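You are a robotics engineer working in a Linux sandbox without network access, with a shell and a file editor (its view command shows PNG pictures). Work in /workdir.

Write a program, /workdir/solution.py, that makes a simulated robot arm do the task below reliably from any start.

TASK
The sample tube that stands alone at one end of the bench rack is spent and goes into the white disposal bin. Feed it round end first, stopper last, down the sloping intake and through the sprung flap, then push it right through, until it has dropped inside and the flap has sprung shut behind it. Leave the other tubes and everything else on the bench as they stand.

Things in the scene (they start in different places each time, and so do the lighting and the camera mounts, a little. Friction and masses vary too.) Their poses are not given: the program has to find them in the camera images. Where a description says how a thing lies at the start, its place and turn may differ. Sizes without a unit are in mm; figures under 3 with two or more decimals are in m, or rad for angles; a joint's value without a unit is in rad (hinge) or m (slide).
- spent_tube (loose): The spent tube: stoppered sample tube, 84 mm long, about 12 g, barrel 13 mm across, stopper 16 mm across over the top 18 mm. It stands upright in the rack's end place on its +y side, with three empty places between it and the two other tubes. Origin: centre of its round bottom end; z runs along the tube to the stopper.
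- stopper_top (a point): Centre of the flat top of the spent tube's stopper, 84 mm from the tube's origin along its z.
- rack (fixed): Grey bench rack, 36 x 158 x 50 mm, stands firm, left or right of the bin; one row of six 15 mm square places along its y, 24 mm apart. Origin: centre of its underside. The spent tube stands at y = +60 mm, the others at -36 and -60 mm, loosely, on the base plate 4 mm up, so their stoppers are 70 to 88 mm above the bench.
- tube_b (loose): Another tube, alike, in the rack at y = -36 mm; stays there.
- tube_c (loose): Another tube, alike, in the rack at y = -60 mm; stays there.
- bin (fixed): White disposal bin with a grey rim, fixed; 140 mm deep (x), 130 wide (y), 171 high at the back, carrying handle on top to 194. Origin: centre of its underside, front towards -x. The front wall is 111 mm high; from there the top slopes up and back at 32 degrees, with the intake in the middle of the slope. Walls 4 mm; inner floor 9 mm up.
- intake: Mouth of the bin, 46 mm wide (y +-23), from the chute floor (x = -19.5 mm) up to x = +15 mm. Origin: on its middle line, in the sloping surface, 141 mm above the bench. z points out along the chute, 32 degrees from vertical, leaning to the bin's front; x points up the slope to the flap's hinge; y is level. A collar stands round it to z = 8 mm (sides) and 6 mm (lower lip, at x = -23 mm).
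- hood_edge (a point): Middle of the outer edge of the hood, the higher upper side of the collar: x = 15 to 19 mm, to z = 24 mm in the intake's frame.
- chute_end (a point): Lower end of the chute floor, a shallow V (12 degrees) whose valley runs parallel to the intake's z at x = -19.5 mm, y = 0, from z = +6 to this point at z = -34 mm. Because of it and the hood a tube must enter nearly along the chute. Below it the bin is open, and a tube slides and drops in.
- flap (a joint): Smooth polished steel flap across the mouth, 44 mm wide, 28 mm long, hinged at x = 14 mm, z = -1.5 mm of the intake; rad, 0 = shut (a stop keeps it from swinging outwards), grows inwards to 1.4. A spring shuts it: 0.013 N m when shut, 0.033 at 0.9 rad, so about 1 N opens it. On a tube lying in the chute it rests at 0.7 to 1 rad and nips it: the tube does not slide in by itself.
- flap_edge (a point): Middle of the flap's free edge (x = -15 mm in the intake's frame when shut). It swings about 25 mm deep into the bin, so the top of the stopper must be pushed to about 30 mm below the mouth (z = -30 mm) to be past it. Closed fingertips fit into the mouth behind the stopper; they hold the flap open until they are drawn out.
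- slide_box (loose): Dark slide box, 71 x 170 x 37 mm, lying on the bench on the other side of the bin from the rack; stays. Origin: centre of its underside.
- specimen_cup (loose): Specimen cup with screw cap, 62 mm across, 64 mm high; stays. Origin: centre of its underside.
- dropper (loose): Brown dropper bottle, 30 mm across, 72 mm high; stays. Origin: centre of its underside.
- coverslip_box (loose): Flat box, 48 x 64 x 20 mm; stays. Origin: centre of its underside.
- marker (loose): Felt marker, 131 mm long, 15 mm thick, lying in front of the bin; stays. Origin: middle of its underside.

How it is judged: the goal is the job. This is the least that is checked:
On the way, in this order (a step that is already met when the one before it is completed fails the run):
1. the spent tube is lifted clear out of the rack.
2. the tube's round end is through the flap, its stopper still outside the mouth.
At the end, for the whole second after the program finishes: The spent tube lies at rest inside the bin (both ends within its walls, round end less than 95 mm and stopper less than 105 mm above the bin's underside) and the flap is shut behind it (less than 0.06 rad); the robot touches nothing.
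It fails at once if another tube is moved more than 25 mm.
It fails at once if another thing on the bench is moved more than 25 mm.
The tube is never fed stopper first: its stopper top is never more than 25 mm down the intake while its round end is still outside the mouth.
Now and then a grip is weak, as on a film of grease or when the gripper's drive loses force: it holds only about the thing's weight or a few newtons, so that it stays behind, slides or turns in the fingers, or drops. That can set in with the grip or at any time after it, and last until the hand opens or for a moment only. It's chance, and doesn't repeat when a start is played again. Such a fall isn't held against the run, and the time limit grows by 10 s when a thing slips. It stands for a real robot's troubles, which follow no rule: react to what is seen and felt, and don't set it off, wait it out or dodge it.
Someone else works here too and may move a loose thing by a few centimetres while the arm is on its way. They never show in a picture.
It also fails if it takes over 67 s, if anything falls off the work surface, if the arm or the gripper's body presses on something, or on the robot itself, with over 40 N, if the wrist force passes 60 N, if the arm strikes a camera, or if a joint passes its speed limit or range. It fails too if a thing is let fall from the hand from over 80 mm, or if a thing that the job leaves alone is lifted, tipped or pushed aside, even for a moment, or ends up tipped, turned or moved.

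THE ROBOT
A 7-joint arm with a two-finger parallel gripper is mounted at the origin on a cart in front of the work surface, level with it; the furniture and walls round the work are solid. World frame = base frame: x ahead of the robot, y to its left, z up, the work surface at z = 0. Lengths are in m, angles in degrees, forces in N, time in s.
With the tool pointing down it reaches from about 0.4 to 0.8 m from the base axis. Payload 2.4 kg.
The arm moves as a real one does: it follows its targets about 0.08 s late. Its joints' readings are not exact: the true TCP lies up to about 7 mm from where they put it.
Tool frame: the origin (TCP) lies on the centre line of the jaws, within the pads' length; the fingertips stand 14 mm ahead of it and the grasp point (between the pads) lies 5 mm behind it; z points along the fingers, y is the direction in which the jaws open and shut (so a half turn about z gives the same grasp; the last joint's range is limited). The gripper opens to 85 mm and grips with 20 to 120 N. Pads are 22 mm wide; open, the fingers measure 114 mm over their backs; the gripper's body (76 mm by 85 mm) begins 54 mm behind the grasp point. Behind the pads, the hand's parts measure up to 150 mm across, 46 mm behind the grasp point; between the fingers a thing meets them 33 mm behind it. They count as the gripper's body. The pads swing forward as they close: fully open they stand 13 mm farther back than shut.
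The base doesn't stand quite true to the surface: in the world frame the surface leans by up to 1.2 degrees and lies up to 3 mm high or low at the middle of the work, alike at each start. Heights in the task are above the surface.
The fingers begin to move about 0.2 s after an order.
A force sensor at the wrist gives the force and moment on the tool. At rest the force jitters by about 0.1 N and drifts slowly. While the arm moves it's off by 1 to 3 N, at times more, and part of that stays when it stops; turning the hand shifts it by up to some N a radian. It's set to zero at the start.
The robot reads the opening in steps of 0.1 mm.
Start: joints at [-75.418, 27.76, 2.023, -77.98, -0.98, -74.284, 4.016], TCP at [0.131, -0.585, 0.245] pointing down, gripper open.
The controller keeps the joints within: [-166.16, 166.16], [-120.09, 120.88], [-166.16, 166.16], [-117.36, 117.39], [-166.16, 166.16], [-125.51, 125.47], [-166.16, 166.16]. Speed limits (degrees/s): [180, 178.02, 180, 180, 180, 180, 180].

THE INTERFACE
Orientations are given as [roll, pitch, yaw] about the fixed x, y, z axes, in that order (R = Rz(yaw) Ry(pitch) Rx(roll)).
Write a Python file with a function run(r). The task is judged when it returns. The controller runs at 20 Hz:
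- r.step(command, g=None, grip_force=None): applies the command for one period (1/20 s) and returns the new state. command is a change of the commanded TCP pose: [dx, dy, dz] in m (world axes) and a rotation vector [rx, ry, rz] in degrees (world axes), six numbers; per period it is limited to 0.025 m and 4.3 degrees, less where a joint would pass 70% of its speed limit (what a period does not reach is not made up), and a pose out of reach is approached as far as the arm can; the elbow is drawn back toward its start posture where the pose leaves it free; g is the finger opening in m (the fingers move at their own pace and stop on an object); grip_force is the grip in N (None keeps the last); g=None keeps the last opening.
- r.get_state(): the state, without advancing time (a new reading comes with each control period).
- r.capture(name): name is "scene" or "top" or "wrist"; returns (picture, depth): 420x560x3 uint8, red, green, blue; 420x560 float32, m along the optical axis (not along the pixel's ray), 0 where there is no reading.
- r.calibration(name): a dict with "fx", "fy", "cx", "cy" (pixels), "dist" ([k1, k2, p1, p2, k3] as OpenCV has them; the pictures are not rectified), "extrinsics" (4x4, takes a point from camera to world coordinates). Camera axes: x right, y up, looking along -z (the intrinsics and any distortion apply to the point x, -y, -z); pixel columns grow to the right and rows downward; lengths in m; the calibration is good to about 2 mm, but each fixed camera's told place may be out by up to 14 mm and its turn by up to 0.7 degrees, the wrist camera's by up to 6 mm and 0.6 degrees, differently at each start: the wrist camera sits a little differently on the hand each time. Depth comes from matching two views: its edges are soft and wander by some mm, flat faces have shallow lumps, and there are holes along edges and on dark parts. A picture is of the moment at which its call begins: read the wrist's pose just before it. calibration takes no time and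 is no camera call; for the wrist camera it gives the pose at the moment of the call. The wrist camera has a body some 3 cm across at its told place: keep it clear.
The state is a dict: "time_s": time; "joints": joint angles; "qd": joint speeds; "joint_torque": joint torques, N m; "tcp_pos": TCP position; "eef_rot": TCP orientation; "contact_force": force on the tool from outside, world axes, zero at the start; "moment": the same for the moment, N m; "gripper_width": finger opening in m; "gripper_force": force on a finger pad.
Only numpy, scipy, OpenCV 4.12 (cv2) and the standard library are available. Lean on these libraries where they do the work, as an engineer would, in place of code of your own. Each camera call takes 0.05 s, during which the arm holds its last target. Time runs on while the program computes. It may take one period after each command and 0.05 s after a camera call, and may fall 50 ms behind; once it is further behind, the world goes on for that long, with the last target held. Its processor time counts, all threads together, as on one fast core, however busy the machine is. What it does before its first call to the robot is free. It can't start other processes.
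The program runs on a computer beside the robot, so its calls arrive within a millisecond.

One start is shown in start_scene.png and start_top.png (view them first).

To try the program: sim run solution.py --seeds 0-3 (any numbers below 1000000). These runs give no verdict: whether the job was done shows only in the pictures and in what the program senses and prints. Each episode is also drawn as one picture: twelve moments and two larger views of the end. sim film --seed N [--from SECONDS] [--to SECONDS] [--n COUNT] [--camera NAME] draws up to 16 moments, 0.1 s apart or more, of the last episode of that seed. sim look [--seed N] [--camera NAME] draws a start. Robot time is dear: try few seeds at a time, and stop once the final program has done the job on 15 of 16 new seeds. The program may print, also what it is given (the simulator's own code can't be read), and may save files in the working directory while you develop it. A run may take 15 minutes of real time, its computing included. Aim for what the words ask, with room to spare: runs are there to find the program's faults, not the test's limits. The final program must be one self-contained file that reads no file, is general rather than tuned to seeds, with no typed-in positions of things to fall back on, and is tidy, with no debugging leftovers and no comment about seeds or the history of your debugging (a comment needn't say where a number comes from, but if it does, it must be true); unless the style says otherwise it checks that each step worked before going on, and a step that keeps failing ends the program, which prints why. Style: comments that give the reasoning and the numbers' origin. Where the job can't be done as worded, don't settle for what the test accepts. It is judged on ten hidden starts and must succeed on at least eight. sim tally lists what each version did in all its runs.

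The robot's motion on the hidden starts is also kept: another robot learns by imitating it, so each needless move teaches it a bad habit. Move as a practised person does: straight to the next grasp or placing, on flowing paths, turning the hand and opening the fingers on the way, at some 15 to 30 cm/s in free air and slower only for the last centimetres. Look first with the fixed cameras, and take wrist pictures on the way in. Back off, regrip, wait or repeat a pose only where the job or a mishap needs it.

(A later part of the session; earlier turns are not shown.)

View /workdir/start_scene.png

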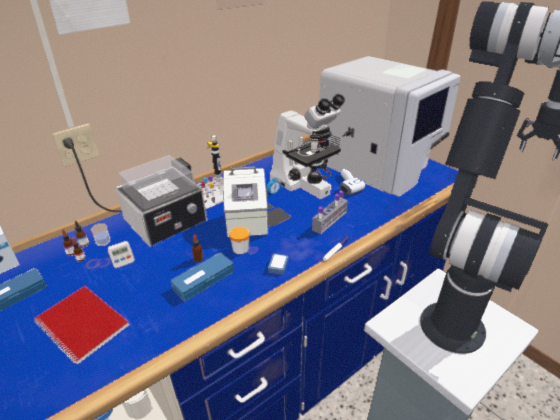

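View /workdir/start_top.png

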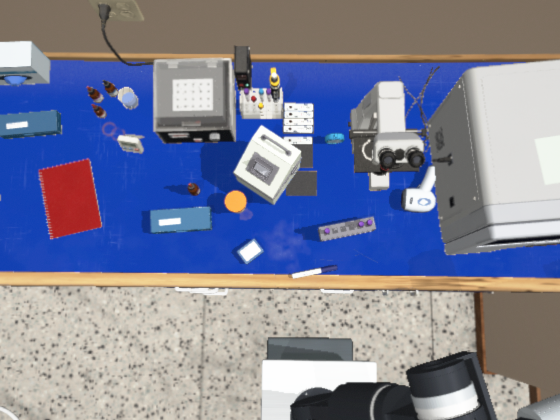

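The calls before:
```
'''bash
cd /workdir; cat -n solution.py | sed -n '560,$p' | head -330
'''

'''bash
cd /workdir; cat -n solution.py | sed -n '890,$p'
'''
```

```text
   560	
   561	    STEPS = np.linspace(0, 1, 300)
   562	
   563	    def __init__(self, start, vias, goal, steady=(0, 0), first=(), last=()):
   564	        corners = np.array([start[:3, 3], *vias, goal[:3, 3]])
   565	        degree = min(2, len(corners) - 1)
   566	        knots = np.r_[[0] * degree, np.linspace(0, 1, len(corners) - degree + 1), [1] * degree]
   567	        points = BSpline(knots, corners, degree)(self.STEPS)
   568	        lengths = norm(np.diff(points, axis=0), axis=1) + 1e-7
   569	        gone = np.r_[0, np.cumsum(lengths)]
   570	        self.left = gone[-1] - gone
   571	
   572	        after, before = np.array(steady) / max(gone[-1], 1.3 * sum(steady))
   573	        share = np.interp(gone / gone[-1], (after, 1 - before), (0, 1))
   574	        ease = share ** 2 * (3 - 2 * share)
   575	        begin, end = self.angles(start), self.angles(goal)
   576	        self.track = np.c_[points, begin + ease[:, None] * (end - begin)]
   577	
   578	        limit = np.minimum(CRUISE, TURN_RATE / (norm(end - begin) * np.gradient(ease, gone) + 1e-6))
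   579	        rotations = turn("ZYX", self.track[:, 3:]) @ FLIP
   580	        joints = np.unwrap(posture(points, rotations)[1], period=360, axis=0)
   581	        limit = np.minimum(limit, JOINT_RATE / (abs(np.gradient(joints, gone, axis=0)).max(1) + 1e-6))
   582	        bend = norm(np.gradient(np.gradient(points, gone, axis=0), gone, axis=0), axis=1)
   583	        limit = np.minimum(limit, np.sqrt(SIDEWAYS / (bend + 1e-6)))
   584	        for zones, distance in ((first, gone), (last, self.left)):
   585	            for reach, speed in zones:
   586	                limit[distance <= reach] = np.minimum(limit[distance <= reach], speed)
   587	        limit[[0, -1]] = 0
   588	        # v^2 may change by at most 2 a ds, ahead of each limit and after it.
   589	        ramp = 2 * ACCELERATION * gone
   590	        speed = np.sqrt(np.maximum(np.minimum(
   591	            np.minimum.accumulate(limit ** 2 - ramp) + ramp,
   592	            np.minimum.accumulate((limit ** 2 + ramp)[::-1])[::-1] - ramp), 1e-12))
   593	        self.times = np.r_[0, np.cumsum(2 * lengths / (speed[1:] + speed[:-1]))]
   594	
   595	    @staticmethod
   596	    def angles(pose):
   597	        """Yaw, pitch and roll, the yaw unwound so that the last joint never crosses its stop."""
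   598	        angles = Rotation.from_matrix(pose[:3, :3] @ FLIP).as_euler("ZYX", degrees=True)
   599	        outward = bearing(pose[:3, 3])
   600	        return np.r_[outward + wrap(angles[0] - outward), angles[1:]]
   601	
   602	    @staticmethod
   603	    def pose(point):
   604	        return frame(turn("ZYX", point[3:]) @ FLIP, point[:3])
   605	
   606	    def at(self, time):
   607	        return np.array([np.interp(time, self.times, column) for column in self.track.T])
   608	
   609	
   610	class Arm:
   611	    """Follows paths, which may be corrected under way, and takes pictures without stopping."""
   612	
   613	    def __init__(self, robot):
   614	        self.robot = robot
   615	        self.state = robot.get_state()
   616	        self.target = self.earlier = self.pose      # where the hand is and was meant to be
   617	        self.sent = self.pose                       # the controller's target, as reckoned here
   618	        self.pace = 1.0
   619	        self.trail = deque([self.pose], 60)
   620	        self.opening, self.holding = None, False
   621	        self.lens = robot.calibration("wrist")
   622	        self.mount = inv(self.pose) @ self.lens["extrinsics"]
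   623	        self.begin(lambda start: Path(start, [], start))
   624	
   625	    @property
   626	    def pose(self):
   627	        return frame(turn("xyz", self.state["eef_rot"]), self.state["tcp_pos"])
   628	
   629	    @property
   630	    def left(self):
   631	        return np.interp(self.clock, self.path.times, self.path.left)
   632	
   633	    def begin(self, plan):
   634	        """Start a move. `plan` makes the path from a start pose and is asked again by `amend`."""
   635	        self.plan, self.start = plan, self.target
   636	        self.path, self.clock, self.owed = plan(self.start), 0.0, 0.0
   637	        self.offset, self.blended = np.zeros(6), 1.0
   638	        self.rest_force = self.state["contact_force"]
   639	
   640	    def amend(self):
   641	        """Change over to the path as planned with the latest sightings, without a jump."""
   642	        here, progress = self.point(), np.interp(self.clock, self.path.times, Path.STEPS)
   643	        self.path = self.plan(self.start)
   644	        self.clock = np.interp(progress, Path.STEPS, self.path.times)
   645	        self.offset, self.blended = here - self.path.at(self.clock), 0.0
   646	
   647	    def point(self):
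   648	        share = min(self.blended, 1)
   649	        return self.path.at(self.clock) + self.offset * (1 - share ** 2 * (3 - 2 * share))
   650	
   651	    def tick(self, periods=1.0, guarded=True):
   652	        advance, self.owed = (periods + self.owed) * self.pace * PERIOD, 0.0
   653	        self.clock += advance
   654	        # A correction is worked in at about 4 cm/s, and over no less than 0.3 s.
   655	        self.blended += advance / max(0.3, norm(self.offset[:3]) / 0.04)
   656	        self.send(Path.pose(self.point()))
   657	        if guarded and norm(self.state["contact_force"] - self.rest_force) > BUMP:
   658	            self.recoil()
   659	            raise Bumped
   660	        if self.holding and self.state["gripper_width"] < EMPTY:
   661	            self.holding = False
   662	            self.brake()
   663	            raise Dropped
   664	
   665	    def send(self, target):
   666	        step = difference(target, self.sent)
   667	        self.state = self.robot.step(step, self.opening, GRIP_FORCE)
   668	        # As logged, the hand is midway between the two targets before this one, to within 1 mm
   669	        # and a fifth of a step. Anything more is a step that the controller cut short and will
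   670	        # not make up: it is worked off here, and the move slows down meanwhile.
   671	        error = (difference(self.pose, self.target) + difference(self.pose, self.earlier)) / 2
   672	        stride = difference(target, self.target)
   673	        shift = beyond(error[:3], 1 * MM + 0.2 * norm(stride[:3]))
   674	        spin = beyond(error[3:], 0.5 + 0.2 * norm(stride[3:]))
   675	        self.sent = frame(Rotation.from_rotvec(0.3 * spin, degrees=True).as_matrix() @ target[:3, :3],
   676	                          target[:3, 3] + 0.3 * shift)
   677	        self.pace = min(self.pace + 0.15, np.interp(norm(shift), (2 * MM, 6 * MM), (1, 0.15)))
   678	        self.earlier, self.target = self.target, target
   679	        if norm(target[:3, 3] - self.trail[-1][:3, 3]) > 5 * MM:
   680	            self.trail.append(target)
   681	
   682	    def recoil(self):
   683	        """Give way 2 mm to a contact; at a measured 15 N/mm that takes the load off."""
   684	        push = unit(self.state["contact_force"] - self.rest_force)
   685	        self.earlier = self.target = self.pose
   686	        self.send(frame(self.pose[:3, :3], self.state["tcp_pos"] + 2 * MM * push))
   687	        self.begin(lambda start: Path(start, [], start))
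   688	        for _ in range(3):
   689	            self.tick(guarded=False)
   690	        self.rest_force = self.state["contact_force"]
   691	
   692	    def brake(self):
   693	        for periods in (0.85, 0.7, 0.55, 0.4, 0.25, 0.1):
   694	            self.tick(periods)
   695	        self.begin(lambda start: Path(start, [], start))
   696	
   697	    def until(self, left):
   698	        while self.left > left:
   699	            self.tick()
   700	
   701	    def finish(self):
   702	        while self.clock < self.path.times[-1] or self.blended < 1:
   703	            self.tick()
   704	
   705	    def wait(self, seconds):
   706	        for _ in range(round(seconds / PERIOD)):
   707	            self.tick()
   708	
   709	    def move(self, vias, goal, **profile):
   710	        self.begin(lambda start: Path(start, vias, goal, **profile))
   711	        self.finish()
   712	
   713	    def retrace(self, distance):
   714	        """Go back the way the hand came."""
   715	        here = self.target[:3, 3]
   716	        self.move([], next((pose for pose in reversed(self.trail)
   717	                            if norm(pose[:3, 3] - here) > distance), self.trail[0]))
   718	
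   719	    def look(self):
   720	        """Wrist picture. The period it costs is made up half before it and half after."""
   721	        self.tick(1.5)
   722	        self.owed, self.earlier = 0.5, self.target
   723	        self.state = self.robot.get_state()
   724	        return View(*self.robot.capture("wrist"), self.lens, self.pose @ self.mount)
   725	
   726	    def look_from(self, camera):
   727	        calibration = self.robot.calibration(camera)
   728	        return View(*self.robot.capture(camera), calibration, np.array(calibration["extrinsics"]))
   729	
   730	    def grip(self):
   731	        """Shut the fingers. Raises Dropped if there was nothing between them."""
   732	        self.opening = 0.0
   733	        self.wait(0.25)
   734	        for _ in range(20):
   735	            width = self.state["gripper_width"]
   736	            self.tick()
   737	            if self.state["gripper_width"] < 20 * MM and width - self.state["gripper_width"] < MM:
   738	                break
   739	        self.holding = True
   740	
   741	    def release(self, opening):
   742	        """Open the fingers; they begin to move 0.2 s after the order."""
   743	        self.holding, self.opening = False, opening
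   744	        self.wait(0.25)
   745	
   746	
   747	# ----------------------------------------------------------------------------------- the job
   748	
   749	class Job:
   750	    """Each step checks its own result and returns the step to take next, or None when done."""
   751	
   752	    def __init__(self, robot):
   753	        self.arm = arm = Arm(robot)
   754	        for _ in range(3):
   755	            top = arm.look_from("top")
   756	            self.cloud = bench_cloud(top)
   757	            stoppers, self.intake = find_rack_stoppers(top), find_intake(self.cloud)
   758	            if stoppers is not None and self.intake is not None:
   759	                break
   760	        else:
   761	            raise GiveUp("the top camera does not show the rack's three tubes and the bin")
   762	        arm.mount = wrist_mount(View(*robot.capture("wrist"), arm.lens, arm.mount))
   763	        self.first_views = {"top": top, "scene": arm.look_from("scene")}
   764	        self.relief = Relief(self.cloud)
   765	        self.tube = Tube(stoppers[0], -UP)          # in the world, as last seen
   766	        self.place = stoppers[0]                    # its stopper when it stands in the rack
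   767	        self.others = stoppers[1:]
   768	        self.gripped = self.held = None             # in the tool frame: as taken, as last seen
   769	        self.lean = self.needed_lean()
   770	        self.yaw = self.grasp_yaw()
   771	
   772	    def run(self):
   773	        step, begun = self.fetch, Counter()
   774	        while step:
   775	            begun[step] += 1
   776	            if begun[step] > (2 * TRIES if step == self.search else TRIES):
   777	                raise GiveUp(f"the step '{step.__name__}' keeps failing")
   778	            try:
   779	                step = step()
   780	            except Dropped:
   781	                print("The tube is not between the fingers any more.")
   782	                step = self.search
   783	            except Bumped:
   784	                print(f"The hand met something in the step '{step.__name__}'.")
   785	                step = self.back_off
   786	
   787	    def in_intake(self, point):
   788	        return apply(inv(self.intake), point)
   789	
   790	    def needed_lean(self):
   791	        """The elbow has 5 degrees left at a span of 0.505 m; each degree of lean adds 5 mm."""
   792	        hand = self.intake @ frame(FLIP, (0, 0, 0.08))
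   793	        span = posture(hand[None, :3, 3], hand[None, :3, :3])[0][0]
   794	        return np.clip((0.505 - span) / 0.005, 0, FEED_LEAN)
   795	
   796	    def upright_grasp(self, yaw):
   797	        return placing(pointing_down(yaw) @ turn("y", -self.lean), HOLD, self.tube.centre)
   798	
   799	    def grasp_yaw(self):
   800	        """The bin's own yaw, or the nearest that keeps the wrist camera off tall things."""
   801	        tall = self.cloud[(self.cloud[:, 2] > 0.16) & (self.cloud[:, 0] > 0.38), :2]
   802	
   803	        def gap(yaw):       # 15 mm of camera, 25 mm of survey error and 25 mm to spare suffice
   804	            camera = apply(self.upright_grasp(yaw), self.arm.mount[:3, 3])
   805	            return min(np.partition(norm(tall - camera[:2], axis=1), 3)[3], 65 * MM)
   806	        return max(bearing(self.intake[:3, 0]) + np.array([0, -15, 15, -30, 30, -45, 45, 60, 75]),
   807	                   key=gap)
   808	
   809	    def pushing(self, tip_z, y=0.0):
   810	        """Hand pose with the fingertips on the pushing line, which a lean tilts a little."""
   811	        lean = min(self.lean, PUSH_LEAN)
   812	        x = PUSH_X + 0.45 * np.radians(lean) * min(tip_z, 0.03)
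   813	        return self.intake @ placing(FLIP @ turn("y", -lean), TIP * UP, np.array([x, y, tip_z]))
   814	
   815	    def lift(self, lead_in, goal, rises):
   816	        """Via points straight up, for the least of `rises` that lets the move pass over all."""
   817	        start = self.arm.target
   818	        carried = np.empty((0, 3))
   819	        if self.arm.holding:
   820	            carried = np.linspace(self.held.centre, round_end(self.held), 6)
   821	        for rise in rises:
   822	            rise = min(rise, 0.32 - start[2, 3])
   823	            vias = [start[:3, 3] + share * rise * UP for share in (0.15, 1) if rise > 0.02]
   824	            if self.relief.lets_pass(Path(start, vias + lead_in, goal, (rise / 2, 0.09)), carried):
   825	                break
   826	        return vias
   827	
   828	    # The plain run: fetch, feed, push.
   829	
   830	    def fetch(self):
   831	        """Swing in from the start, inside the nearest tall thing on the bench, to the tube."""
   832	        start, bearings = self.arm.target[:3, 3], bearing(self.cloud.T)
   833	        tall = self.cloud[(self.cloud[:, 2] > 0.15) & (self.cloud[:, 0] > 0.38)
   834	                          & (bearings > bearing(start)) & (bearings < bearing(self.place) - 5)]
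   835	        vias = []
   836	        if len(tall) > 10:
   837	            corner = tall[np.argsort(norm(tall[:, :2], axis=1))[10]]    # past any stray points
   838	            # The camera juts out 0.10 m; 0.405 m is as near to its base as the arm can swing.
   839	            radius = max(0.405, norm(corner[:2]) - 0.16)
   840	            arc = [(-16, radius), (6, radius)]
   841	            if bearing(self.place) - bearing(corner) > 55:      # the far side: keep off the base
   842	                arc.append((32, radius + 0.02))
   843	            vias = [turn("z", bearing(corner) + side) @ (out, 0, start[2]) for side, out in arc]
   844	        if not self.descend(vias, looks=(0.20, 0.115, 0.06)):
   845	            return self.search
   846	        # The wrist camera has now shown by how much the top camera is out.
   847	        error = (self.tube.centre - self.place) * [1, 1, 0]
   848	        self.place, self.others = self.tube.centre, self.others + error
   849	        self.intake = frame(origin=error) @ self.intake
   850	        self.relief = Relief(self.cloud + error)
   851	        self.relief.remove(self.tube, RACK_TOP)
   852	        return self.take(Tube(HOLD, turn("y", self.lean) @ UP))
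   853	
   854	    def descend(self, vias, looks):
   855	        """Come down round the standing tube's stopper, correcting by sight. False if unseen."""
   856	        arm = self.arm
   857	
   858	        def plan(start):
   859	            grasp = self.upright_grasp(self.yaw)
   860	            above = [grasp[:3, 3] + height * UP for height in (0.12, 0.02) if vias]
   861	            return Path(start, [*vias, *above], grasp, (0, 0.12), last=[(0.025, 0.09)])
   862	
   863	        arm.opening = OPENING
   864	        arm.begin(plan)
   865	        for left in looks:
   866	            arm.until(left)
   867	            seen = sight_stopper(arm.look(), self.tube.centre, 55 * MM, self.others)
   868	            if seen is not None:
   869	                self.tube = Tube(seen, -UP)
   870	                arm.amend()
   871	        if seen is None:
   872	            arm.brake()
   873	            return False
   874	        arm.until(6 * MM)       # the fingers start late enough to be ordered from here
   875	        return True
   876	
   877	    def take(self, in_tool):
   878	        self.arm.grip()
   879	        self.gripped = self.held = in_tool
   880	        return self.feed
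   881	
   882	    def still_held(self, view):
   883	        """Update the tube's pose in the hand. False if it has slid or turned: a weak grip."""
   884	        hand = view.pose @ inv(self.arm.mount)
   885	        centre = sight_stopper(view, apply(hand, self.held.centre), 45 * MM)
   886	        if centre is None:
   887	            return False
   888	        axis = sight_axis(view, centre, BETWEEN_PADS @ hand[:3, :3].T)
   889	        now = Tube(apply(inv(hand), centre) * [1, 0, 1],
```

```text
   890	                   self.held.axis if axis is None else axis @ hand[:3, :3])
   891	        # Changes under 2 mm and 4 degrees are within the error of the measurement.
   892	        if norm(now.centre - self.held.centre) > 2 * MM or abs(swing(now) - swing(self.held)) > 4:
   893	            self.held = now
   894	        return (norm(now.centre - self.gripped.centre) < 7 * MM
   895	                and abs(swing(now) - swing(self.gripped)) < 12)
   896	
   897	    def feeding(self):
   898	        """Hand pose that lays the held tube in the chute, as deep as collar and hood allow."""
   899	        rotation = FLIP @ turn("y", -swing(self.held))
   900	        pose = placing(rotation, self.held.centre, np.array([TUBE_X, 0, FED_Z]))
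   901	        x, _, z = apply(pose, FINGER_SIDES).T
   902	        # Lowest allowed z over the lip, the open mouth, the hood and the slope above it.
   903	        lowest = np.array([LIP_Z + 2 * MM, 2 * MM, HOOD_Z + 3 * MM, COLLAR_Z])
   904	        pose[2, 3] += max(0, np.max(lowest[np.digitize(x / MM, (-15, 13.5, 22))] - z))
   905	        return self.intake @ pose
   906	
   907	    def aim(self):
   908	        """Look at tube and mouth, and correct the move. Returns whether the grip is firm, and by
   909	        how much the goal has moved (infinite if the mouth was not seen)."""
   910	        before, view = self.feeding(), self.arm.look()
   911	        firm = self.still_held(view)
   912	        if not firm:
   913	            return False, np.inf
   914	        self.arm.tick()         # spreads the computing over two periods
   915	        intake = sight_intake(view, self.intake)
   916	        if intake is None:
   917	            return True, np.inf
   918	        self.intake = intake
   919	        self.arm.amend()
   920	        return True, norm(difference(self.feeding(), before)[:3])
   921	
   922	    def feed(self):
   923	        """Lift, carry and slide the tube through the flap in one move."""
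   924	        arm = self.arm
   925	
   926	        def lead_in(goal):      # straight along the chute from 40 mm before the flap
   927	            return [goal[:3, 3] + out * self.intake[:3, 2] for out in (0.135, 0.070)]
   928	
   929	        def plan(start):
   930	            goal = self.feeding()
   931	            return Path(start, lift + lead_in(goal), goal, steady,
   932	                        first=[(0.04, 0.15)], last=[(0.13, 0.15), *FEEDING_PACE])
   933	
   934	        if swing(self.held) > VIEWING_SWING:
   935	            lift = self.lift([], self.standoff(), (0.2, 0.3))
   936	            arm.move(lift, self.standoff(), steady=(0.08, 0), first=[(0.02, 0.1)])
   937	            return self.line_up
   938	        goal = self.feeding()
   939	        lift = self.lift(lead_in(goal), goal, (0.14, 0.2, 0.3))
   940	        # The tube is carried upright and tilted late, at 6 mm of way per degree: tilted, a
   941	        # dropped tube somersaults off the bench's front edge.
   942	        way = Path(arm.target, lift + lead_in(goal), goal).left[0]
   943	        steady = (max(0.07, way - 0.10 - 0.006 * norm(difference(goal, arm.target)[3:])), 0.10)
   944	        arm.begin(plan)
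   945	        arm.until(arm.left - 0.06)
   946	        firm, moved = self.still_held(arm.look()), np.inf
   947	        # The round end reaches the collar at 0.07. The middle look stands in for a failed first.
   948	        for left, needed in ((0.195, True), (0.16, False), (0.125, True)):
   949	            if firm and (needed or moved == np.inf):
   950	                arm.until(left)
   951	                firm, moved = self.aim()
   952	        if firm and moved < SURE:
   953	            return self.slide_in()
   954	        arm.brake()
   955	        return self.line_up if firm else self.put_back
   956	
   957	    def slide_in(self):
   958	        """Go on into the mouth. A last look, slow and sharp, aims the fingertips."""
   959	        self.arm.until(0.065)
   960	        if not self.aim()[0]:
   961	            self.arm.brake()
   962	            return self.put_back
   963	        return self.let_go()
   964	
   965	    def let_go(self):
   966	        """End the feeding stroke and release the tube, provided that the flap has nipped it."""
   967	        arm = self.arm
   968	        arm.until(10 * MM)
   969	        self.still_held(arm.look())
   970	        arm.until(2 * MM)
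   971	        goal = Path.pose(arm.path.track[-1])
   972	        self.tube = Tube(apply(goal, self.held.centre), goal[:3, :3] @ self.held.axis)
   973	        if self.in_intake(round_end(self.tube))[2] > NIPPED_Z:
   974	            arm.finish()
   975	            return self.put_back
   976	        arm.release(LOOSE)
   977	        return self.from_chute()
   978	
   979	    def from_chute(self):
   980	        shoulder = self.in_intake(self.tube.centre)[2] - TO_TOP
   981	        return self.push if shoulder < LIP_Z - 1 * MM else self.feed_on
   982	
   983	    def round_to(self, start, goal, **profile):
   984	        """Path between poses at the mouth; a hand that is slanted or off line backs out first."""
   985	        if start[:3, 2] @ goal[:3, 2] > 0.97 and norm(apply(inv(goal), start[:3, 3])[:2]) < 8 * MM:
   986	            return Path(start, [], goal, **profile)
   987	        vias = [apply(start, (0, 0, -0.04)), apply(goal, (0, 0, -0.07)), apply(goal, (0, 0, -0.02))]
   988	        return Path(start, vias, goal, (0.02, 0.035), **profile)
   989	
   990	    def push(self):
   991	        """Draw the fingers off the stopper, shut them behind it and push it past the flap."""
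   992	        arm = self.arm
   993	        _, y, z = self.in_intake(self.tube.centre)
   994	        y = np.clip(y, -6 * MM, 6 * MM)         # the shut fingers have 8 mm of play each side
   995	        behind = max(z + TO_TOP, COLLAR_Z) + 6 * MM
   996	        arm.begin(lambda start: self.round_to(start, self.pushing(behind, y)))
   997	        arm.until(9 * MM)
   998	        view = arm.look()
   999	        seen = sight_stopper(view, self.tube.centre, 40 * MM)
  1000	        if seen is not None and self.in_intake(seen)[2] + TO_TOP > behind - 2.5 * MM:
  1001	            self.tube = Tube(seen, self.tube.axis)
  1002	            arm.finish()
  1003	            return self.from_chute()
  1004	        arm.opening = 0.0
  1005	        arm.finish()
  1006	        intake = sight_intake(view, self.intake)        # the closest sighting is the best
  1007	        self.intake = self.intake if intake is None else intake
  1008	        for _ in range(20):
  1009	            if arm.state["gripper_width"] > 15 * MM:
  1010	                arm.tick()
  1011	        try:
  1012	            arm.move([], self.pushing(PUSHED_Z, y), last=[(0.1, 0.09), (0.008, 0.03)])
  1013	            arm.wait(0.1)
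  1014	        except Bumped:
  1015	            print("The push ended early, on a contact.")
  1016	        fallen = arm.state["time_s"]
  1017	
  1018	        arm.move([], self.pushing(0.06, y), first=[(0.035, 0.12)])
  1019	        view, mouth = arm.look(), apply(self.intake, (TUBE_X, 0, 0))
  1020	        seen = sight_stopper(view, mouth, 50 * MM)
  1021	        if seen is not None or not flap_is_shut(view, self.intake):
  1022	            print("The flap has not shut behind the tube.")
  1023	            self.tube = Tube(mouth if seen is None else seen, self.tube.axis)
  1024	            return self.from_chute()
  1025	        arm.wait(max(0, fallen + SETTLING - arm.state["time_s"]))
  1026	        print("The tube has gone in and the flap is shut.")
  1027	        return None
  1028	
  1029	    # After a mishap.
  1030	
  1031	    def back_off(self):
  1032	        self.arm.retrace(0.03)
  1033	        if not self.arm.holding:
  1034	            return self.search
  1035	        return self.line_up if self.way_out() else self.feed
  1036	
  1037	    def way_out(self):
  1038	        """Via points that draw a held tube straight out of the mouth; none if it is elsewhere."""
  1039	        x, y, z = self.in_intake(apply(self.arm.target, self.held.centre))
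  1040	        if np.hypot(x, y) > 0.05 or not 0 < z < 0.15:
  1041	            return []
  1042	        return [self.arm.target[:3, 3] + max(out - z, 0) * self.intake[:3, 2] for out in (0.1, 0.13)]
  1043	
  1044	    def standoff(self):
  1045	        """Hand pose with the round end some 50 mm before the flap and the mouth in view."""
  1046	        rotation = FLIP @ turn("y", -min(swing(self.held), VIEWING_SWING))
  1047	        return self.intake @ placing(rotation, self.held.centre, np.array([TUBE_X, 0, 0.13]))
  1048	
  1049	    def line_up(self):
  1050	        """Stop before the mouth and look again, until its place is sure."""
  1051	        arm = self.arm
  1052	
  1053	        def plan(start):
  1054	            goal = self.feeding()
  1055	            vias = [goal[:3, 3] + out * self.intake[:3, 2] for out in (0.085, 0.06)]
  1056	            return Path(start, vias, goal, (0, 0.07), last=FEEDING_PACE)
  1057	
  1058	        arm.move(self.way_out()[:1], self.standoff(), steady=(0.07, 0))
  1059	        for _ in range(3):
  1060	            arm.begin(lambda start: Path(start, [], self.standoff()))
  1061	            firm, moved = self.aim()
  1062	            arm.finish()
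  1063	            if not firm:
  1064	                return self.put_back
  1065	            if moved < SURE:
  1066	                arm.begin(plan)
  1067	                return self.slide_in()
  1068	        raise GiveUp("the wrist camera does not show the bin's mouth")
  1069	
  1070	    def with_room(self, poses, what):
  1071	        for pose in poses:
  1072	            if self.relief.has_room(pose):
  1073	                return pose
  1074	        raise GiveUp(f"there is no room for the hand to {what}")
  1075	
  1076	    def yaws(self):
  1077	        return self.yaw + np.array([0, 40, -40, 80, -80, 120, -120])
  1078	
  1079	    def feed_on(self):
  1080	        """The flap holds the tube but its shoulder is short of the lip: regrip and lift it in."""
  1081	        arm = self.arm
  1082	
  1083	        def plan(start):
  1084	            # The pads go no lower or deeper than keeps them off the lip.
  1085	            stopper = np.maximum(self.in_intake(self.tube.centre), (-0.014, -1, FED_Z + 5 * MM))
  1086	            goal = self.intake @ placing(FLIP @ turn("y", -self.lean), HOLD, stopper)
  1087	            return self.round_to(start, goal, last=[(0.02, 0.06)])
  1088	
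  1089	        arm.opening = NARROW
  1090	        arm.begin(plan)
  1091	        arm.until(0.03)
  1092	        seen = sight_stopper(arm.look(), self.tube.centre, 25 * MM)
  1093	        if seen is None:
  1094	            arm.brake()
  1095	            return self.search
  1096	        self.tube = Tube(seen, self.tube.axis)
  1097	        arm.amend()
  1098	        arm.finish()
  1099	        self.take(Tube(HOLD, turn("y", self.lean) @ UP))
  1100	        self.still_held(arm.look())
  1101	        goal = self.feeding()
  1102	        rise = (goal[:3, 3] - arm.target[:3, 3]) @ self.intake[:3, 0] * self.intake[:3, 0]
  1103	        arm.move([], frame(origin=rise) @ arm.target)
  1104	        arm.begin(lambda start: Path(start, [], goal, last=[(0.1, 0.05)]))
  1105	        return self.let_go()
  1106	
  1107	    def put_back(self):
  1108	        """A weak grip will not open the flap: stand the tube in the rack and take it afresh."""
  1109	        print("The tube has shifted in the fingers; standing it in the rack to take it afresh.")
  1110	        arm = self.arm
  1111	
  1112	        def upright(yaw, tube, height):
  1113	            return placing(pointing_down(yaw) @ turn("y", -swing(tube)), round_end(tube),
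  1114	                           np.r_[self.place[:2], height])
  1115	
  1116	        # A loosely held tube hangs plumb, so it swings back as the hand does.
  1117	        plumb = Tube(self.held.centre, self.gripped.axis)
  1118	        depth = max(10 * MM, RACK_TOP + 8 * MM - (round_end(self.held)[2] - TIP))
  1119	        self.yaw = bearing(self.with_room(
  1120	            (upright(yaw, plumb, depth + 5 * MM) for yaw in self.yaws()), "reach the rack")[:3, 0])
  1121	        hover = upright(self.yaw, plumb, RACK_TOP + 20 * MM)
  1122	        vias = self.way_out()
  1123	        if norm(hover[:2, 3] - arm.target[:2, 3]) > 0.05:
  1124	            vias.append(np.r_[hover[:2, 3], max(hover[2, 3] + 0.08, arm.target[2, 3])])
  1125	        arm.move(vias, hover, steady=(0.08 if len(vias) > 1 else 0, 0.02))
  1126	        for _ in range(3):
  1127	            before = self.held = Tube(self.held.centre, plumb.axis)
  1128	            self.still_held(arm.look())
  1129	            if self.held is before:
  1130	                break
  1131	            plumb = self.held
  1132	            arm.move([], upright(self.yaw, self.held, RACK_TOP + 10 * MM))
  1133	        entry = apply(arm.target, round_end(self.held))[2] - RACK_TOP + 6 * MM
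  1134	        arm.move([], upright(self.yaw, self.held, depth), first=[(entry, 0.035)])
  1135	        arm.release(OPENING)
  1136	        self.tube = Tube(self.place, -UP)
  1137	        return self.search
  1138	
  1139	    def search(self):
  1140	        """Find the tube, wherever it has ended up, and choose how to go on."""
  1141	        self.arm.release(OPENING)
  1142	        below = np.r_[self.arm.target[:2, 3], STOPPER_R]
  1143	        step, centre = self.examine(below)
  1144	        if step:
  1145	            return step
  1146	        for place in ([] if centre is None else [centre]) + self.likely_places(below):
  1147	            if self.hover_over(place):
  1148	                step, _ = self.examine(place)
  1149	                if step:
  1150	                    return step
  1151	        raise GiveUp("no camera shows the tube")
  1152	
  1153	    def examine(self, place):
  1154	        """Watch the tube until it is still. Returns the step for it, if clear, and its stopper."""
  1155	        arm, last = self.arm, None
  1156	        for _ in range(15):
  1157	            arm.wait(0.2)
  1158	            view = arm.look()
  1159	            centre = sight_stopper(view, place, 0.35, self.others)
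  1160	            if centre is None:
  1161	                return None, last
  1162	            if last is not None and norm(centre - last) < 1.5 * MM:
  1163	                break
  1164	            last = centre
  1165	        if self.in_chute(centre):
  1166	            self.tube = Tube(centre, -self.intake[:3, 2])
  1167	            return self.from_chute(), centre
  1168	        if self.in_rack(centre):
  1169	            self.tube, self.place = Tube(centre, -UP), centre
  1170	            return self.regrasp, centre
  1171	        axis = sight_axis(view, centre, ANY_WAY)
  1172	        if axis is None:
  1173	            return None, centre
  1174	        self.tube = Tube(centre, axis)
  1175	        self.relief.add_wrist_view(view)
  1176	        self.relief.remove(self.tube, min(centre[2], round_end(self.tube)[2]) - STOPPER_R)
  1177	        return self.pick_up, centre
  1178	
  1179	    def in_rack(self, centre):
  1180	        row = unit(self.others[1] - self.place)
  1181	        along = np.clip((centre - self.place) @ row, -0.1, 0.1)
  1182	        return norm(centre - self.place - along * row) < 10 * MM
  1183	
  1184	    def in_chute(self, centre):
  1185	        x, y, z = self.in_intake(centre)
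  1186	        return abs(x - TUBE_X) < 10 * MM and abs(y) < 17 * MM and -0.04 < z < 0.06
  1187	
  1188	    def likely_places(self, below):
  1189	        """Purple spots that are new to the fixed cameras, then places that they may not see."""
  1190	        spots = []
  1191	        for camera, first in self.first_views.items():
  1192	            old = purple_spots(first, STOPPER_R)
  1193	            spots += sorted((spot for spot in purple_spots(self.arm.look_from(camera), STOPPER_R)
  1194	                             if not len(old) or norm(old - spot, axis=1).min() > 12 * MM),
  1195	                            key=lambda spot: norm(spot - below))[:2]
  1196	        round_bin = [apply(self.intake, (-0.08, side, 0)) * [1, 1, 0] for side in (-0.13, 0.13)]
  1197	        return [*spots, below, self.place, *round_bin]
  1198	
  1199	    def hover_over(self, place):
  1200	        """Bring the wrist camera over a place, above the bin's handle. False if there is no room."""
  1201	        poses = (placing(pointing_down(yaw), np.array([ahead, 0, 0]), np.r_[place[:2], 0.24])
  1202	                 for yaw in self.yaws() for ahead in (0.02, 0.08, -0.05))
  1203	        goal = next((pose for pose in poses if self.relief.has_room(pose, 15 * MM)), None)
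  1204	        if goal is not None:
  1205	            self.arm.move(self.lift([], goal, (0.06, 0.12, 0.24)), goal)
  1206	        return goal is not None
  1207	
  1208	    def regrasp(self):
  1209	        """Take the tube from the rack again."""
  1210	        self.relief.remove(self.tube, RACK_TOP)
  1211	        grasp = self.with_room(map(self.upright_grasp, self.yaws()), "take the tube")
  1212	        self.yaw, vias = bearing(grasp[:3, 0]), []
  1213	        if norm(grasp[:2, 3] - self.arm.target[:2, 3]) > 10 * MM:
  1214	            vias = [np.r_[self.arm.target[:2, 3], max(self.arm.target[2, 3], 0.16)]]
  1215	        if not self.descend(vias, looks=[0.06]):
  1216	            return self.search
  1217	        return self.take(Tube(HOLD, turn("y", self.lean) @ UP))
  1218	
  1219	    def slanted_grasps(self, tube):
  1220	        """Grasps by the stopper that need no regrip: at 40 to 60 degrees to the tube the hand
  1221	        clears the bench now and the bin later. A tube that leans needs less."""
  1222	        steep = np.degrees(np.arccos(-tube.axis[2]))
  1223	        return [Grasp(np.clip(steep, 5, angle), 0, 0) for angle in (50, 60, 40)]
  1224	
  1225	    def pick_up(self):
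  1226	        """Take a fallen tube; if no slanted grasp has room, first lay it where one has."""
  1227	        arm = self.arm
  1228	        # From above, best with the camera towards the round end, as the slanted grasp has it.
  1229	        # Near the robot the hand must tilt to spare the elbow.
  1230	        across = [Grasp(side * angle, along, roll)
  1231	                  for angle, roll in ((90, 0), (72, 0), (108, 0), (90, 8), (90, -8))
  1232	                  for along in (0.025, 0, 0.045, 0.062) for side in (1, -1)]
  1233	        grasp = next((grasp for grasp in self.slanted_grasps(self.tube) + across
  1234	                      if self.relief.has_room(grasp.pose(self.tube))), None)
  1235	        if grasp is None:
  1236	            raise GiveUp("the tube has fallen where the hand cannot take it")
  1237	
  1238	        def lead_in(goal):
  1239	            return [apply(goal, (0, 0, -back)) for back in (0.11, 0.02)]
  1240	
  1241	        def plan(start):
  1242	            goal = grasp.pose(self.tube)
  1243	            return Path(start, lift + lead_in(goal), goal, (0, 0.08),
  1244	                        last=[(0.03, 0.09), (0.008, 0.03)])
  1245	
  1246	        goal = grasp.pose(self.tube)
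  1247	        lift = self.lift(lead_in(goal), goal, (0, 0.08, 0.16))
  1248	        arm.opening = NARROW
  1249	        arm.begin(plan)
  1250	        arm.until(0.06)
  1251	        view = arm.look()
  1252	        centre = sight_stopper(view, self.tube.centre, 12 * MM, self.others)
  1253	        if centre is None:
  1254	            arm.brake()
  1255	            return self.search
  1256	        axis = sight_axis(view, centre, ANY_WAY[ANY_WAY @ self.tube.axis > 0.95])
  1257	        self.tube = Tube(centre, self.tube.axis if axis is None else axis)
  1258	        arm.amend()
  1259	        arm.finish()
  1260	        step = self.take(grasp.in_tool())
  1261	        return self.lay_down(grasp) if grasp in across else step
  1262	
  1263	    def free_bed(self, grasp):
  1264	        """The nearest place and heading at which the held tube could lie for a slanted grasp."""
  1265	        ways = grid(*[np.arange(-0.24, 0.241, 0.03)] * 2, np.arange(-180, 180, 15))
  1266	        # A turn of 90 degrees takes about as long as a shift of 15 cm.
  1267	        ways = ways[np.argsort(norm(ways * [1, 1, 0.15 / 90], axis=1))]
  1268	        centres = np.c_[self.tube.centre[:2] + ways[:, :2], np.full(len(ways), STOPPER_R)]
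  1269	        axes = Rotation.from_euler("z", bearing(self.tube.axis) + ways[:, 2], True).apply([1, 0, 0])
  1270	        # A slanted hand reaches a tube only if it lies roughly across the line of the arm.
  1271	        free = abs(np.sum(axes * unit(centres), axis=1)) < 0.6
  1272	        for points in (centres + along * axes for along in np.linspace(-0.01, 0.07, 5)):
  1273	            free &= abs(self.relief.under(points, 0.024)) < 6 * MM
  1274	            free &= self.relief.under(points - (0.06, 0, 0), 6 * MM) > -0.02    # not at the edge
  1275	        for margin in (18 * MM, 6 * MM):
  1276	            for tube in map(Tube, centres[free], axes[free]):
  1277	                if (any(self.relief.has_room(slanted.pose(tube), margin)
  1278	                        for slanted in self.slanted_grasps(tube)[:2])
  1279	                        and self.relief.has_room(grasp.pose(tube), margin)):
  1280	                    return tube
  1281	        raise GiveUp("there is no free bench on which to turn the tube round")
  1282	
  1283	    def lay_down(self, grasp):
  1284	        """Lay the tube, held across the fingers, on free bench, clear of its front edge."""
  1285	        arm, tube = self.arm, self.free_bed(grasp)
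  1286	        goal = grasp.pose(tube)
  1287	        goal[2, 3] += 3 * MM        # the bench may lie that much high
  1288	        highest = self.relief.under(np.linspace(self.tube.centre, tube.centre, 20), 0.07).max()
  1289	        height = np.clip(highest, 0.02, 0.2) + TIP + 0.05
  1290	        vias = [np.r_[pose[:2, 3], height - less]
  1291	                for pose, less in ((arm.target, 0.03), (arm.target, 0), (goal, 0), (goal, 0.03))]
  1292	        arm.move(vias, goal, steady=(height - 0.05,) * 2, last=[(0.012, 0.03)])
  1293	        arm.release(NARROW)
  1294	        arm.move([], frame(origin=0.10 * UP) @ goal)
  1295	        return self.search
  1296	
  1297	
  1298	def run(r):
  1299	    try:
  1300	        Job(r).run()
  1301	    except GiveUp as reason:
  1302	        print(f"Stopped: {reason}.")
```

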